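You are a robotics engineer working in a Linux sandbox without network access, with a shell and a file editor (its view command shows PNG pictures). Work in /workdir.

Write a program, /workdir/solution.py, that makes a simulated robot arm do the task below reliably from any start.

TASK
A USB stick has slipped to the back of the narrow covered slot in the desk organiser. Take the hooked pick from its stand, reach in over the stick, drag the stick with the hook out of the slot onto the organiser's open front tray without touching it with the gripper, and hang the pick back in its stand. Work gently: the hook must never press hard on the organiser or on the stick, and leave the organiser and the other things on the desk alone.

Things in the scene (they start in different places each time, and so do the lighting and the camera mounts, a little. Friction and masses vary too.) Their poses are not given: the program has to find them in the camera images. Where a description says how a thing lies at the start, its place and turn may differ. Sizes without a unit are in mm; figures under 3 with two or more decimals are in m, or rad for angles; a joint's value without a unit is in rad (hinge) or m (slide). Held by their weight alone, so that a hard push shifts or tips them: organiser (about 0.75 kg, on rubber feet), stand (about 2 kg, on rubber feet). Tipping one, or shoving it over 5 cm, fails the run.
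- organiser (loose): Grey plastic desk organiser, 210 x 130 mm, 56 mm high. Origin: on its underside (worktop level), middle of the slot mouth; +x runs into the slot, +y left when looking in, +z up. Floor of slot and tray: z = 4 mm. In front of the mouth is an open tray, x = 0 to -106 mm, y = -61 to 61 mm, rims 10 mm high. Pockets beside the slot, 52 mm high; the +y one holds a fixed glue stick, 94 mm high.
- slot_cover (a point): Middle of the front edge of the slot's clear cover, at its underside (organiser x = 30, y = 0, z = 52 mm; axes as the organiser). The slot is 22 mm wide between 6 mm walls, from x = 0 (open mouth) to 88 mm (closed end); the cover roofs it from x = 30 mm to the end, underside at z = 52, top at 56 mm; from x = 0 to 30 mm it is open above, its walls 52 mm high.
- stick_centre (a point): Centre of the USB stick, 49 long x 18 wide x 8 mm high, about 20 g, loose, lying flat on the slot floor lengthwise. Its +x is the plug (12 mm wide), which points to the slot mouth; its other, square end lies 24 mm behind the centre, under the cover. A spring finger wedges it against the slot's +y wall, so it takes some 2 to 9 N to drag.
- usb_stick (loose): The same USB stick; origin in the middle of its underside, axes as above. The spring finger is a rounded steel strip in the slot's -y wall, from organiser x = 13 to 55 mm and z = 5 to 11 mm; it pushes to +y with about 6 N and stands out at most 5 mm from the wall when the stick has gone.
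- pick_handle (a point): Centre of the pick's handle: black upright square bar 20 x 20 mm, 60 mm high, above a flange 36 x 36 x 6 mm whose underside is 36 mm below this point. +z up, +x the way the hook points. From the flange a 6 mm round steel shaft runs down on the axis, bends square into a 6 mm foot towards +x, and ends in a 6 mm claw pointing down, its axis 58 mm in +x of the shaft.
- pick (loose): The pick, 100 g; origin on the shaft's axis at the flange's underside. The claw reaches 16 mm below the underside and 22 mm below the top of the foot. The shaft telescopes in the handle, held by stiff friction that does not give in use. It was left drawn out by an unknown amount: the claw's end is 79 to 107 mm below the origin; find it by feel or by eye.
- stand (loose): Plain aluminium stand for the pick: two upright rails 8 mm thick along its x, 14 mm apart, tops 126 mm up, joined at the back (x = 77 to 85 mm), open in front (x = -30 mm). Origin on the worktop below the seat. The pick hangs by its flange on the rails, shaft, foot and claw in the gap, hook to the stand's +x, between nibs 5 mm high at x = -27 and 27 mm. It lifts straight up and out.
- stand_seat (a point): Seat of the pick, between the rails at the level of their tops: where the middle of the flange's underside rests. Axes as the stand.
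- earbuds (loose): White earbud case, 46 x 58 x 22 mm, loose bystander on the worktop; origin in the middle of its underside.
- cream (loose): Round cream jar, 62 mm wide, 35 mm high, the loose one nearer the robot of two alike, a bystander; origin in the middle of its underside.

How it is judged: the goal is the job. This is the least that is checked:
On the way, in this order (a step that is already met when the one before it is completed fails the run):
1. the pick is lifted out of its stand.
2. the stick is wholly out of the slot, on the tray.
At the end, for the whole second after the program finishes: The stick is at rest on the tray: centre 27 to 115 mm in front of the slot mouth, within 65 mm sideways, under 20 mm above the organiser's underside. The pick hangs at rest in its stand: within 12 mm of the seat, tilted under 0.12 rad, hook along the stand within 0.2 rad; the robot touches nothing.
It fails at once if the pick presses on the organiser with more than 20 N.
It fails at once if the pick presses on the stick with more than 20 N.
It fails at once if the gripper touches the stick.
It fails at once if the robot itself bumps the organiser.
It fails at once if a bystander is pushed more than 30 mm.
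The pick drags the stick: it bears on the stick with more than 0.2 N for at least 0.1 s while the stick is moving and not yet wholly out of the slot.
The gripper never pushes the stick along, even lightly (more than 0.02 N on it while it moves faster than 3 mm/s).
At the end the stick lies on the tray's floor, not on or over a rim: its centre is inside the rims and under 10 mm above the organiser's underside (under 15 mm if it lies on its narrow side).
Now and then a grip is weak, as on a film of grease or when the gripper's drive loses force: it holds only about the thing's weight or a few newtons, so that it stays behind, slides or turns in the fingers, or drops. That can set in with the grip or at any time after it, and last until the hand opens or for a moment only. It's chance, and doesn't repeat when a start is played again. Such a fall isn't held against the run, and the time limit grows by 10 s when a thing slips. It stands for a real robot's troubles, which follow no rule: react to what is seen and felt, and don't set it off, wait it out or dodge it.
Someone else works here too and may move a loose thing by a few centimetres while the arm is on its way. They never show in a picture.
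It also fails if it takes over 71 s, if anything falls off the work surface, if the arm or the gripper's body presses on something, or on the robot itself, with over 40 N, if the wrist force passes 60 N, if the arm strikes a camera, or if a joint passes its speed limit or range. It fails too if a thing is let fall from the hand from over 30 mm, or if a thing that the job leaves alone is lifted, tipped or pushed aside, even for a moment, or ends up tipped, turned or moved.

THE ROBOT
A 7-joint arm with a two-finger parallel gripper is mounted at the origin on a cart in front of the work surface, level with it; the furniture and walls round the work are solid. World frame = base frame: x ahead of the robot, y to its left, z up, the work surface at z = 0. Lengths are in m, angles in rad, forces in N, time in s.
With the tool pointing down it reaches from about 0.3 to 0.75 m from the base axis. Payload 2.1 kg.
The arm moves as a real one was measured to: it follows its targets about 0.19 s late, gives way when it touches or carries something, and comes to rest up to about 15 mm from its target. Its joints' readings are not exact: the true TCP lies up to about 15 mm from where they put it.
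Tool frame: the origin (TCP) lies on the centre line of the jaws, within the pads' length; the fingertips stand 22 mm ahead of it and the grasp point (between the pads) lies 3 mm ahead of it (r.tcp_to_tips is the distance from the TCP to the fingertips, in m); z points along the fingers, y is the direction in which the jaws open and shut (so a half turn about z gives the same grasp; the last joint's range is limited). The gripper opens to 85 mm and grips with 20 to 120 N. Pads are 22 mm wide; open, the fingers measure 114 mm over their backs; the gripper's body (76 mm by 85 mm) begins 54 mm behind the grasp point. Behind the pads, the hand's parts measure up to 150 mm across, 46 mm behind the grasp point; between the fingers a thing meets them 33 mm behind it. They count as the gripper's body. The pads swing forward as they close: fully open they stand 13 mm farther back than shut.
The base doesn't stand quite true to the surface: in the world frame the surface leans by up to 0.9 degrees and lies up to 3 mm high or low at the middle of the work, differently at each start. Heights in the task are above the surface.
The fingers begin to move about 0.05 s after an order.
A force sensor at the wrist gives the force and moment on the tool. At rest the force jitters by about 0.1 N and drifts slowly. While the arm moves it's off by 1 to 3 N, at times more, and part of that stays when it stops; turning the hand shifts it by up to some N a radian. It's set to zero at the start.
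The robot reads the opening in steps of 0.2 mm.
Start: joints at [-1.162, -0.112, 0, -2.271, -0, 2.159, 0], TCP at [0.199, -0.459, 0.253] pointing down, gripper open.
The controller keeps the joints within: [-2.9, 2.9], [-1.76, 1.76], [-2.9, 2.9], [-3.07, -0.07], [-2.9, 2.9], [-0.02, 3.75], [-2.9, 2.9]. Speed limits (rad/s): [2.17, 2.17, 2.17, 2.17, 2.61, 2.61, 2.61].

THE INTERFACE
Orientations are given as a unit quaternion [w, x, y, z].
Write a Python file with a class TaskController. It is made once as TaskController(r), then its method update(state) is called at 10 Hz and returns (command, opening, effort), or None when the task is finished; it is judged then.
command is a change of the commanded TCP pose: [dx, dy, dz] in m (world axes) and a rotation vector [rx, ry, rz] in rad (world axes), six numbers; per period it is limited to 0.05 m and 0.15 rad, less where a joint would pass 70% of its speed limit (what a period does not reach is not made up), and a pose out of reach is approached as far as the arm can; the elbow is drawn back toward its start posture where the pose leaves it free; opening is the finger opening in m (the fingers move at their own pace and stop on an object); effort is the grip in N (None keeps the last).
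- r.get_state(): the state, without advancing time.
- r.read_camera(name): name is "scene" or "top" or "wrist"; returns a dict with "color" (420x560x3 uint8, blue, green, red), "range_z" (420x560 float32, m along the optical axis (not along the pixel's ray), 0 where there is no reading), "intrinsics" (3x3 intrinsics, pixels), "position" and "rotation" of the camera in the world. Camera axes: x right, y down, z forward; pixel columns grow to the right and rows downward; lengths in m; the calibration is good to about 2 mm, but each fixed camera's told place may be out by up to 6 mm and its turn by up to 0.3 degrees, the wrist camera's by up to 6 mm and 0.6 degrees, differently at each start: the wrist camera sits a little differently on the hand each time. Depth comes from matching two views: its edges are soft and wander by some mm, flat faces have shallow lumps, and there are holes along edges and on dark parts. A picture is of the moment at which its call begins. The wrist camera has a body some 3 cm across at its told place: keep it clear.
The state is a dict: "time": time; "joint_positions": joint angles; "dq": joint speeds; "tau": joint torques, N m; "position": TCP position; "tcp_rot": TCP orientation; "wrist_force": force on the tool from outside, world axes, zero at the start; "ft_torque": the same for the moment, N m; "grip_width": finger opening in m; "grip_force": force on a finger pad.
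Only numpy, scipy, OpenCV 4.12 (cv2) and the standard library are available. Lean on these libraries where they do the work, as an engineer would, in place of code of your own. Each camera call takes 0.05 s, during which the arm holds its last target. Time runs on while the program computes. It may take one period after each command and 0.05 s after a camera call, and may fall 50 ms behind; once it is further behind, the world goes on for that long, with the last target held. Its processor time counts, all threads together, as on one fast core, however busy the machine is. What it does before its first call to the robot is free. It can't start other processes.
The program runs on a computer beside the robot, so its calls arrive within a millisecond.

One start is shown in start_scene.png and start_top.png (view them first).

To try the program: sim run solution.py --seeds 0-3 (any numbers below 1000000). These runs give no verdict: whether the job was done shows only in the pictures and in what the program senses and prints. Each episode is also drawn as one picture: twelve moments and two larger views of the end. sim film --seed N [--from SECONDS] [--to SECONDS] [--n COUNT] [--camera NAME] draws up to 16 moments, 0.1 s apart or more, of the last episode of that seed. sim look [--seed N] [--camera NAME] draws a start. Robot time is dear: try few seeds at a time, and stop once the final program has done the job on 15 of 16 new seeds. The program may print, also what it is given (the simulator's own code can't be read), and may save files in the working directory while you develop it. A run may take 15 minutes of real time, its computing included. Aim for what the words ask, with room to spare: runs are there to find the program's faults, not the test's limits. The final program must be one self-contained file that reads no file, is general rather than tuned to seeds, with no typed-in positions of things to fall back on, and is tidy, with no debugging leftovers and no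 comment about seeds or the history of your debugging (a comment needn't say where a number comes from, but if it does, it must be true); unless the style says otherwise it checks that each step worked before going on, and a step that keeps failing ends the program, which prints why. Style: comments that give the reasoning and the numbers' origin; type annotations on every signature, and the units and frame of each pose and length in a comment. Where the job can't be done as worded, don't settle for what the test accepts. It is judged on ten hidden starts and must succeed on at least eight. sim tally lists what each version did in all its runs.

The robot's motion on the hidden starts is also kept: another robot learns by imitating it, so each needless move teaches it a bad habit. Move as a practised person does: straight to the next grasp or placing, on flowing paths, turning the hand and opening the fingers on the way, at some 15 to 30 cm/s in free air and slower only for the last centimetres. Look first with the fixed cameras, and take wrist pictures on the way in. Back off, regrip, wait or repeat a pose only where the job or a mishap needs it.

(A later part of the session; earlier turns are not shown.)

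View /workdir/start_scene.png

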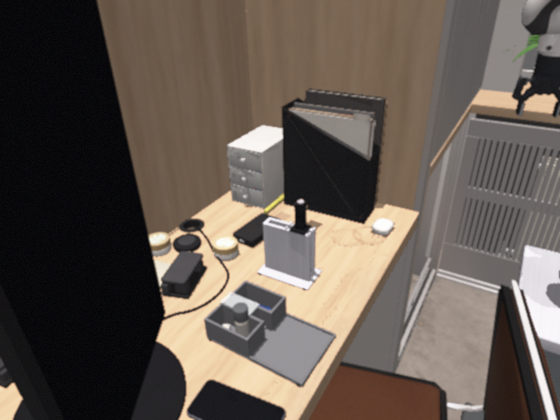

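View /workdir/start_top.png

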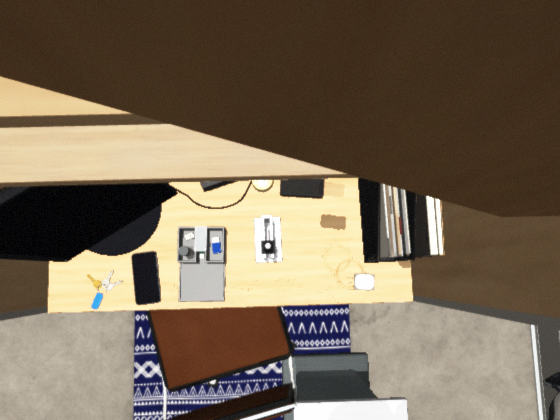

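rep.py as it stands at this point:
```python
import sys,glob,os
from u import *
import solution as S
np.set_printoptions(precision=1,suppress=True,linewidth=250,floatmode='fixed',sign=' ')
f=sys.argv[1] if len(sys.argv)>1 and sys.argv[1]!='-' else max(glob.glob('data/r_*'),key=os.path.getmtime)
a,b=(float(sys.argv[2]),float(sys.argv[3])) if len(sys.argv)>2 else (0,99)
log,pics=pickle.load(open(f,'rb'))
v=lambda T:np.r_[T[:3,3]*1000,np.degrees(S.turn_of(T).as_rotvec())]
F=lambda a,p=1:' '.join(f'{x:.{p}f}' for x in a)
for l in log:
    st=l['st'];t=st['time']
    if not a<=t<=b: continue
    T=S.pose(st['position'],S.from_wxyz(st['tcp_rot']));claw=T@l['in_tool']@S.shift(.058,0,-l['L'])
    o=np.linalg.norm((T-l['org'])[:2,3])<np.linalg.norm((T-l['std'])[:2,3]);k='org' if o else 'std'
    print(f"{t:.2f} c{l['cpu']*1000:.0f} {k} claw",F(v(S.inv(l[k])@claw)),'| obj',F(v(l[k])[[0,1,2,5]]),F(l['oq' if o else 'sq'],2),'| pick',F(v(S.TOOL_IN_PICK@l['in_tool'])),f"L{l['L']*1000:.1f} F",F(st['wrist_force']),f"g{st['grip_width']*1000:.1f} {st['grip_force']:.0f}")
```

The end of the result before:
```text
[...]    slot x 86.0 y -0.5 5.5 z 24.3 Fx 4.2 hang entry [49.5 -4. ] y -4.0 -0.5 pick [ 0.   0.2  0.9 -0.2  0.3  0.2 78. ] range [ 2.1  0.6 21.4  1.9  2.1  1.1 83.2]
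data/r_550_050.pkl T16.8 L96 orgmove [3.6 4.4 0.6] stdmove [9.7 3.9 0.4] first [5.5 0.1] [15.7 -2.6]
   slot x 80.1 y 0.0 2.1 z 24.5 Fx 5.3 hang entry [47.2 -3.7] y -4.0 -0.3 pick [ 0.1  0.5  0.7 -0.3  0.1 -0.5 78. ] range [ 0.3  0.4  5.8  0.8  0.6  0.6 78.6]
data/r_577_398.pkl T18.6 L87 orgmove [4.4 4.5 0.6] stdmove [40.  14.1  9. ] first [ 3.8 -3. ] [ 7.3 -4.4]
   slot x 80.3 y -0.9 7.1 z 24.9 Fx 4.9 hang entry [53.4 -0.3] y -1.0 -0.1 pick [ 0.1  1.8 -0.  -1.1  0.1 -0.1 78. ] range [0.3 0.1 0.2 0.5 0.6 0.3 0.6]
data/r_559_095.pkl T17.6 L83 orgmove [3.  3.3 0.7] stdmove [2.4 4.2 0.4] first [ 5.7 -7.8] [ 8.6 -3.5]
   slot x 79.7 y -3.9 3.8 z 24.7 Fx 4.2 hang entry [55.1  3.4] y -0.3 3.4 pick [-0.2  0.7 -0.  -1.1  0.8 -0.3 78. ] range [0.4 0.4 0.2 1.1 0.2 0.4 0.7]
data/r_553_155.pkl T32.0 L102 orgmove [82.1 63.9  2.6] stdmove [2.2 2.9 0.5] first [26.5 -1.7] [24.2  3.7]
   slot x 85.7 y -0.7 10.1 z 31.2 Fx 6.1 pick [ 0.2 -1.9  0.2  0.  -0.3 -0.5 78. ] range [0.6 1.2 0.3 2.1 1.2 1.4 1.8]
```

```bash
cd /workdir; python3 rep.py data/r_553_155.pkl 8 14.8 ; echo; python3 rep.py data/r_544_182.pkl 6.3 10 | cut -d'|' -f1,3; python3 rep.py data/r_559_095.pkl 9.7 12 | cut -d'|' -f1,3
```

View /workdir/pics/film_45_4.png

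```text
8.03 c76 org claw -12.5 -0.7 25.0 0.6 0.2 -0.7 | obj 574.4 159.5 6.2 -11.4 0.00 0.00 | pick 0.3 -1.8 0.2 0.5 -0.2 -0.1 L101.9 F -0.8 -0.4 -1.1 g19.1 78
8.18 c76 org claw 1.0 3.9 26.7 0.8 -0.3 -0.4 | obj 574.1 159.5 5.9 -11.6 0.00 0.00 | pick 0.3 -1.8 0.2 0.5 -0.2 -0.1 L101.9 F 0.3 -0.2 -0.8 g19.1 78
8.32 c84 org claw 12.8 8.5 27.2 1.1 -0.6 -0.5 | obj 573.8 159.2 5.8 -11.4 0.00 0.00 | pick 0.3 -1.8 0.2 0.5 -0.2 -0.1 L101.9 F -1.0 -1.6 -0.7 g19.1 78
8.47 c54 org claw 21.4 8.3 26.3 0.9 -0.6 -0.5 | obj 573.8 159.2 5.6 -11.6 0.00 0.00 | pick 0.3 -1.8 0.2 0.5 -0.2 -0.1 L101.9 F -0.9 -1.4 -1.3 g19.1 78
8.62 c64 org claw 28.9 8.3 26.5 0.6 -0.4 -0.7 | obj 573.7 159.0 5.4 -11.4 0.00 0.00 | pick 0.3 -1.8 0.2 0.5 -0.2 -0.1 L101.9 F -2.1 -2.2 -0.7 g19.1 78
8.78 c60 org claw 35.6 8.5 27.9 0.2 -0.2 -0.7 | obj 574.0 158.8 5.2 -11.5 0.00 0.00 | pick 0.3 -1.8 0.2 0.5 -0.2 -0.1 L101.9 F -2.1 -3.0 -0.8 g19.1 78
8.93 c68 org claw 43.0 8.2 30.1 -0.1 -0.0 -0.5 | obj 574.9 160.7 5.0 -11.5 0.00 0.00 | pick 0.3 -1.8 0.2 0.5 -0.2 -0.1 L101.9 F -2.1 -3.6 -1.3 g19.1 78
9.07 c41 org claw 45.6 8.1 30.1 -0.1 0.2 -0.5 | obj 580.7 166.3 5.1 -11.4 0.00 0.00 | pick 0.3 -1.8 0.2 0.5 -0.2 -0.1 L101.9 F -2.6 -2.1 -3.0 g19.1 78
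9.22 c158 org claw 46.8 7.9 30.3 0.1 0.4 -0.4 | obj 589.8 173.3 5.1 -11.2 0.00 0.00 | pick 0.3 -1.8 0.2 0.5 -0.2 -0.1 L101.9 F -2.0 -1.7 -3.7 g19.1 78
9.38 c167 org claw 48.5 7.9 31.2 0.2 -0.5 -0.3 | obj 602.1 180.5 5.3 -11.2 0.00 0.00 | pick 0.2 -1.7 0.2 0.5 -1.1 -0.1 L101.9 F -1.7 0.6 -5.6 g19.1 79
9.53 c54 org claw 52.4 8.1 31.1 0.2 -0.6 -0.4 | obj 607.3 183.2 5.2 -11.0 0.00 0.00 | pick 0.2 -1.7 0.2 0.5 -1.1 -0.1 L101.9 F -1.6 -0.7 -4.0 g19.1 79
9.68 c44 org claw 58.1 7.4 31.1 0.3 -0.8 -0.3 | obj 607.1 183.0 5.0 -11.1 0.00 0.00 | pick 0.2 -1.7 0.2 0.5 -1.1 -0.1 L101.9 F -0.7 0.5 -3.1 g19.1 79
9.82 c54 org claw 62.5 7.2 31.1 0.3 -0.9 -0.2 | obj 607.0 183.1 4.8 -11.1 0.00 0.00 | pick 0.2 -1.7 0.2 0.5 -1.1 -0.1 L101.9 F -0.7 0.1 -2.2 g19.1 79
9.97 c50 org claw 65.9 7.0 30.9 0.3 -1.0 -0.1 | obj 606.9 183.0 4.7 -11.1 0.00 0.00 | pick 0.2 -1.7 0.2 0.5 -1.1 -0.1 L101.9 F -0.5 0.4 -0.7 g19.1 79
10.12 c3 org claw 67.3 5.9 29.4 0.2 -1.0 -0.1 | obj 606.9 183.0 4.7 -11.1 0.00 0.00 | pick 0.2 -1.7 0.2 0.5 -1.1 -0.1 L101.9 F -0.4 0.4 -0.7 g19.1 79
10.22 c2 org claw 67.7 5.8 29.2 0.2 -1.0 -0.1 | obj 606.9 183.0 4.7 -11.1 0.00 0.00 | pick 0.2 -1.7 0.2 0.5 -1.1 -0.1 L101.9 F -0.5 -0.2 -0.9 g19.1 79
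10.32 c47 org claw 68.4 7.0 30.3 0.3 -1.1 -0.0 | obj 606.9 182.9 4.7 -11.1 0.00 0.00 | pick 0.2 -1.7 0.2 0.5 -1.1 -0.1 L101.9 F -0.4 0.2 -0.8 g19.1 79
10.47 c44 org claw 68.6 7.9 30.8 0.3 -1.2 0.1 | obj 606.8 183.0 4.7 -11.2 0.00 0.00 | pick 0.2 -1.7 0.2 0.5 -1.1 -0.1 L101.9 F -0.6 0.5 -1.1 g19.1 79
10.62 c85 org claw 69.2 5.5 29.5 0.0 -1.2 0.2 | obj 606.9 183.0 4.6 -11.2 0.00 0.00 | pick 0.2 -1.7 0.2 0.5 -1.1 -0.1 L101.9 F -0.6 0.0 -0.6 g19.1 79
10.78 c45 org claw 69.0 2.5 25.9 -0.1 -0.9 0.1 | obj 606.7 183.0 4.6 -11.1 0.00 0.00 | pick 0.2 -1.7 0.2 0.5 -1.1 -0.1 L101.9 F -0.5 -0.1 -1.2 g19.1 79
10.93 c56 org claw 63.5 1.7 21.2 -0.3 -0.4 0.2 | obj 606.6 183.0 4.7 -11.0 0.00 0.00 | pick 0.2 -1.7 0.2 0.5 -1.1 -0.1 L101.9 F -0.4 -0.0 -1.0 g19.1 79
11.07 c48 org claw 53.6 2.0 15.7 -0.7 0.2 0.7 | obj 606.7 183.3 4.8 -11.0 0.00 0.00 | pick 0.2 -1.7 0.2 0.5 -1.1 -0.1 L101.9 F -0.4 -0.2 -0.8 g19.1 79
11.22 c35 org claw 42.2 1.9 13.3 -1.0 0.7 1.3 | obj 606.7 183.6 5.1 -11.1 0.00 0.00 | pick 0.2 -1.7 0.2 0.5 -1.1 -0.1 L101.9 F -0.7 0.1 -0.7 g19.1 79
11.38 c43 org claw 32.0 1.6 14.9 -1.1 0.7 1.4 | obj 606.7 183.9 5.3 -11.1 0.00 0.00 | pick 0.2 -1.7 0.2 0.5 -1.1 -0.1 L101.9 F -0.7 0.4 -0.6 g19.1 79
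11.53 c53 org claw 22.5 0.9 17.7 -1.0 0.6 1.4 | obj 606.8 184.1 5.5 -11.1 0.00 0.00 | pick 0.2 -1.7 0.2 0.5 -1.1 -0.1 L101.9 F -0.9 0.3 -1.3 g19.1 79
11.68 c31 org claw 12.8 -0.1 19.4 -0.9 0.5 1.3 | obj 607.1 184.4 5.8 -11.1 0.00 0.00 | pick 0.2 -1.7 0.2 0.5 -1.1 -0.1 L101.9 F 0.0 -0.1 -1.3 g19.1 79
11.82 c38 org claw 2.9 -0.7 19.7 -0.8 0.5 1.3 | obj 607.5 184.6 6.0 -11.2 0.00 0.00 | pick 0.2 -1.7 0.2 0.5 -1.1 -0.1 L101.9 F 0.2 -0.3 -0.6 g19.1 79
11.97 c41 org claw -7.1 -1.0 19.0 -0.7 0.7 0.8 | obj 607.6 184.6 6.3 -10.9 0.00 0.00 | pick 0.2 -1.7 0.3 0.5 -0.9 -0.1 L101.9 F -0.6 1.0 -0.9 g19.1 79
12.12 c47 org claw -16.4 -0.8 18.4 -0.7 0.8 0.4 | obj 607.7 184.7 6.5 -10.8 0.00 0.00 | pick 0.2 -1.7 0.2 0.6 -0.6 -0.2 L101.9 F -0.1 0.7 -0.1 g19.1 79
12.28 c42 org claw -21.1 -0.7 19.0 -0.6 0.7 0.4 | obj 607.6 184.9 6.6 -10.9 0.00 0.00 | pick 0.2 -1.7 0.2 0.6 -0.5 -0.3 L101.9 F -0.6 0.2 -0.7 g19.1 79
12.43 c44 org claw -22.7 -0.9 19.7 -0.5 0.7 0.7 | obj 607.7 185.1 6.7 -10.9 0.00 0.00 | pick 0.2 -1.7 0.2 0.6 -0.4 -0.1 L101.9 F -0.7 0.2 -0.8 g19.1 79
12.57 c46 org claw -21.2 -1.4 20.3 -0.4 0.6 0.5 | obj 607.7 184.9 6.7 -10.8 0.00 0.00 | pick 0.2 -1.7 0.2 0.6 -0.3 -0.1 L101.9 F -0.3 0.2 -1.1 g19.1 79
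12.72 c47 org claw -16.7 -3.2 22.3 -0.2 0.2 0.0 | obj 607.7 184.8 6.7 -10.8 0.00 0.00 | pick 0.2 -1.7 0.2 0.6 -0.3 -0.1 L101.9 F -0.8 -0.1 -1.4 g19.1 79
12.88 c63 org claw -8.4 -2.4 26.9 -0.0 -0.3 0.1 | obj 607.7 184.9 6.5 -11.1 0.00 0.00 | pick 0.2 -1.7 0.2 0.6 -0.3 -0.0 L101.9 F -0.6 0.5 -0.6 g19.1 79
13.03 c31 org claw 3.2 1.9 30.3 0.3 -0.8 -0.1 | obj 607.3 184.9 6.3 -11.1 0.00 0.00 | pick 0.2 -1.7 0.2 0.6 -0.3 -0.0 L101.9 F -0.6 -0.7 -0.5 g19.1 79
13.18 c35 org claw 15.7 7.6 30.9 0.7 -1.3 -0.4 | obj 607.0 184.4 6.1 -11.0 0.00 0.00 | pick 0.2 -1.7 0.2 0.6 -0.3 -0.0 L101.9 F -0.5 0.0 -0.1 g19.1 79
13.32 c50 org claw 24.8 8.3 28.8 0.5 -1.1 -0.7 | obj 606.8 184.4 5.9 -11.0 0.00 0.00 | pick 0.2 -1.7 0.2 0.6 -0.3 -0.0 L101.9 F -1.0 -1.3 -0.9 g19.1 79
13.47 c55 org claw 32.4 8.3 27.8 0.2 -0.7 -0.9 | obj 607.0 184.3 5.7 -11.1 0.00 0.00 | pick 0.2 -1.7 0.2 0.6 -0.3 -0.0 L101.9 F -2.2 -2.7 -1.0 g19.1 79
13.62 c50 org claw 39.3 8.2 28.6 -0.1 -0.4 -0.9 | obj 607.4 184.5 5.6 -11.2 0.00 0.00 | pick 0.2 -1.7 0.2 0.6 -0.3 -0.0 L101.9 F -2.6 -2.9 -1.2 g19.1 79
13.78 c43 org claw 45.4 7.3 30.5 -0.3 -0.1 -0.9 | obj 610.6 188.4 5.4 -11.1 0.00 0.00 | pick 0.2 -1.7 0.2 0.6 -0.3 -0.0 L101.9 F -2.3 0.5 -4.2 g19.1 79
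13.93 c39 org claw 49.6 7.6 30.3 -0.3 0.1 -0.9 | obj 616.7 193.3 5.5 -11.0 0.00 0.00 | pick 0.2 -1.7 0.2 0.6 -0.3 -0.0 L101.9 F -2.1 -0.4 -4.4 g19.1 79
14.07 c161 org claw 50.9 7.7 30.3 -0.3 0.2 -0.5 | obj 627.6 199.7 5.5 -11.2 0.00 0.00 | pick 0.2 -1.7 0.2 0.6 -0.3 -0.0 L101.9 F -2.3 -0.0 -4.3 g19.1 78
14.22 c157 org claw 50.7 7.6 30.3 -0.2 0.2 -0.7 | obj 638.9 205.7 5.7 -10.8 0.00 0.00 | pick 0.2 -1.7 0.2 0.6 -0.3 -0.0 L101.9 F -1.0 -0.1 -6.7 g19.1 78
14.38 c31 org claw 50.8 7.3 30.5 -0.2 0.2 -0.6 | obj 647.2 211.6 5.9 -10.9 0.00 0.00 | pick 0.2 -1.7 0.2 0.6 -0.3 -0.0 L101.9 F -0.6 -0.0 -8.9 g19.1 78
14.53 c31 org claw 51.4 7.7 30.4 -0.1 0.3 -0.5 | obj 650.9 213.6 5.8 -10.9 0.00 0.00 | pick 0.2 -1.7 0.2 0.6 -0.3 -0.0 L101.9 F -1.6 -0.6 -5.0 g19.1 79
14.68 c37 org claw 52.4 7.6 30.3 -0.1 0.2 -0.5 | obj 651.0 213.5 5.7 -10.8 0.00 0.00 | pick 0.2 -1.7 0.2 0.6 -0.3 -0.0 L101.9 F -1.9 0.0 -3.9 g19.1 79

6.44 c66 std claw 50.1 3.9 138.5 0.8 -1.3 -0.1 | pick 0.4 0.4 0.1 0.2 0.2 0.6 L107.0 F -0.7 1.0 0.8 g26.5 0
6.59 c39 std claw 48.9 2.7 138.3 0.7 -1.1 0.0 | pick 0.4 0.4 0.1 0.2 0.2 0.6 L107.0 F -0.6 1.2 -0.1 g48.6 0
6.74 c42 std claw 48.4 0.7 135.3 0.5 -0.8 0.2 | pick 0.4 0.4 0.1 0.2 0.2 0.6 L107.0 F -0.2 1.3 -0.0 g55.0 0
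6.89 c38 std claw 48.3 -0.2 133.5 0.4 -0.6 0.0 | pick 0.4 0.4 0.1 0.2 0.2 0.6 L107.0 F 0.2 1.2 0.2 g55.0 0
7.04 c37 std claw 47.4 -0.0 132.3 0.4 -0.5 0.2 | pick 0.4 0.4 0.1 0.2 0.2 0.6 L107.0 F -0.0 1.0 0.1 g55.0 0
7.19 c32 std claw 46.4 0.4 131.8 0.4 -0.5 0.2 | pick 0.4 0.4 0.1 0.2 0.2 0.6 L107.0 F 0.1 0.9 0.1 g55.0 0
7.34 c32 std claw 45.8 0.6 131.1 0.4 -0.4 0.1 | pick 0.4 0.4 0.1 0.2 0.2 0.6 L107.0 F 0.2 1.2 0.3 g55.0 0
7.49 c91 std claw 45.7 0.2 130.6 0.3 -0.3 0.2 | pick 0.4 0.4 0.1 0.2 0.2 0.6 L107.0 F -0.1 1.1 0.1 g55.0 0
7.69 c52 std claw 45.5 -0.0 129.9 0.3 -0.2 0.3 | pick 0.4 0.4 0.1 0.2 0.2 0.6 L107.0 F -0.1 1.3 0.1 g55.0 0
7.84 c37 std claw 48.2 -1.8 128.5 0.2 -0.2 0.3 | pick 0.4 0.4 0.1 0.2 0.2 0.6 L107.0 F 0.0 1.2 0.9 g55.0 0
7.99 c31 std claw 48.7 -6.6 117.0 -0.5 0.4 0.3 | pick 0.4 0.4 0.1 0.2 0.2 0.6 L107.0 F -0.5 2.0 0.3 g55.0 0
8.14 c44 std claw 50.6 -5.9 96.6 -0.6 1.0 0.5 | pick 0.4 0.4 0.1 0.2 0.2 0.6 L107.0 F -0.3 -0.1 0.8 g55.0 0
8.29 c44 std claw 52.0 -3.1 73.0 -0.6 1.3 0.6 | pick 0.4 0.4 0.1 0.2 0.2 0.6 L107.0 F 0.3 1.5 0.1 g55.0 0
8.44 c33 std claw 53.3 -1.0 53.2 -0.5 1.4 0.5 | pick 0.4 0.4 0.1 0.2 0.2 0.6 L107.0 F -1.0 1.2 -0.5 g55.0 0
8.59 c26 std claw 54.6 -0.1 38.9 -0.4 1.3 0.4 | pick 0.4 0.4 0.1 0.2 0.2 0.6 L107.0 F -0.6 0.4 -0.8 g55.0 0
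8.74 c19 std claw 55.7 -0.1 28.8 -0.4 1.2 0.4 | pick 0.4 0.4 0.1 0.2 0.2 0.6 L107.0 F -0.2 1.2 -0.6 g55.0 0
8.89 c1 std claw 58.7 0.0 26.3 -0.2 0.8 0.4 | pick 0.4 0.4 0.1 0.2 0.2 0.6 L107.0 F 0.5 1.3 1.2 g55.0 0
8.99 c1 std claw 60.3 0.4 26.1 -0.1 0.6 0.5 | pick 0.4 0.4 0.1 0.2 0.2 0.6 L107.0 F 0.8 0.7 3.5 g49.1 2
9.09 c1 std claw 65.3 1.7 28.6 0.2 -0.0 0.4 | pick 0.4 0.4 0.1 0.2 0.2 0.6 L107.0 F 1.7 -0.3 7.2 g34.4 3
9.19 c2 std claw 68.2 1.9 30.1 0.3 -0.4 0.4 | pick 0.4 0.4 0.1 0.2 0.2 0.6 L107.0 F 1.2 -0.1 8.0 g19.3 4
9.29 c3 std claw 69.4 2.6 30.6 0.4 -0.6 0.5 | pick 0.4 0.4 0.1 0.2 0.2 0.6 L107.0 F 1.0 -0.2 9.7 g4.4 9
9.39 c3 std claw 67.4 4.6 31.2 0.5 -0.6 0.5 | pick 0.4 0.4 0.1 0.2 0.2 0.6 L107.0 F -0.9 -0.0 12.4 g6.6 6
9.49 c2 std claw 61.8 5.9 31.1 0.6 -0.3 0.6 | pick 0.4 0.4 0.1 0.2 0.2 0.6 L107.0 F -1.0 0.5 9.2 g21.5 4
9.59 c3 std claw 56.5 6.1 30.2 0.5 -0.1 0.7 | pick 0.4 0.4 0.1 0.2 0.2 0.6 L107.0 F -1.1 0.9 5.0 g36.4 2
9.69 c3 std claw 53.1 5.2 28.4 0.4 0.2 0.7 | pick 0.4 0.4 0.1 0.2 0.2 0.6 L107.0 F -0.3 1.1 0.5 g51.2 0
9.79 c4 std claw 53.2 4.1 28.1 0.4 0.3 0.7 | pick 0.4 0.4 0.1 0.2 0.2 0.6 L107.0 F -0.1 0.8 -0.5 g55.0 0
9.89 c3 std claw 55.3 2.8 32.2 0.5 0.1 0.6 | pick 0.4 0.4 0.1 0.2 0.2 0.6 L107.0 F -0.9 0.4 -0.3 g55.0 0
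9.99 c2 std claw 56.6 0.5 41.1 0.5 -0.0 0.6 | pick 0.4 0.4 0.1 0.2 0.2 0.6 L107.0 F -0.5 0.5 0.2 g55.0 0
9.75 c87 org claw 75.1 0.3 3.3 -0.1 0.6 -0.5 | pick -0.6 1.0 -0.2 -0.1 0.8 -0.6 L82.5 F -0.5 0.2 1.8 g19.1 79
9.95 c54 org claw 76.9 1.0 3.4 -0.2 0.5 -0.4 | pick -0.6 1.0 -0.2 -0.1 0.8 -0.6 L82.5 F -0.3 0.4 1.7 g19.1 78
10.10 c52 org claw 76.8 1.3 3.4 -0.1 0.5 -0.3 | pick -0.6 1.0 -0.2 -0.1 0.8 -0.6 L82.5 F -0.1 -0.0 1.3 g19.1 78
10.25 c45 org claw 75.9 2.1 3.2 -0.1 0.5 -0.2 | pick -0.6 1.0 -0.2 -0.1 0.8 -0.6 L82.5 F 0.8 -0.5 2.2 g19.1 78
10.40 c49 org claw 70.2 2.9 3.3 -0.3 0.7 0.0 | pick -0.6 1.0 -0.2 -0.1 0.8 -0.6 L82.5 F 3.2 -0.0 -0.6 g19.1 78
10.55 c53 org claw 63.9 2.8 3.5 -0.3 0.4 0.4 | pick -0.6 1.0 -0.2 -0.1 0.8 -0.6 L82.5 F 3.5 -0.2 -0.6 g19.1 78
10.70 c47 org claw 53.5 2.5 3.7 -0.4 0.4 0.7 | pick -0.6 1.0 -0.2 -0.1 0.8 -0.6 L82.5 F 2.3 0.6 -1.5 g19.1 78
10.85 c48 org claw 41.7 1.8 4.6 -0.6 0.6 1.1 | pick -0.6 1.0 -0.2 -0.1 0.8 -0.6 L82.5 F 2.0 0.5 -1.5 g19.1 78
11.00 c62 org claw 31.0 0.5 6.7 -0.6 0.5 1.1 | pick -0.6 1.0 -0.2 -0.1 0.8 -0.6 L82.5 F 2.7 1.6 -2.0 g19.1 78
11.15 c73 org claw 19.3 -1.6 8.5 -0.9 0.6 1.0 | pick -0.6 1.0 -0.2 -0.1 0.8 -0.6 L82.5 F 0.9 -0.0 -0.2 g19.1 78
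11.30 c52 org claw 5.9 -3.9 8.4 -1.1 0.9 0.9 | pick -0.6 1.0 -0.2 -0.1 0.8 -0.6 L82.5 F 0.2 0.0 -1.3 g19.1 78
11.45 c40 org claw -3.5 -4.5 9.9 -1.2 1.1 0.5 | pick -0.6 1.1 -0.2 -0.1 0.8 -0.7 L82.5 F 0.2 0.5 -1.6 g19.1 78
11.60 c50 org claw -9.6 -3.9 12.3 -1.3 1.0 0.5 | pick -0.5 1.1 -0.2 -0.1 0.8 -0.6 L82.5 F 0.5 0.2 -0.7 g19.1 78
11.75 c54 org claw -14.5 -2.5 14.5 -1.1 0.8 0.6 | pick -0.4 1.1 -0.2 -0.1 0.8 -0.6 L82.6 F -0.0 0.6 -1.1 g19.1 78
11.90 c57 org claw -20.1 -1.3 16.0 -1.0 0.8 0.5 | pick -0.4 1.1 -0.2 -0.1 0.8 -0.6 L82.6 F 0.1 0.3 -1.1 g19.1 78
```

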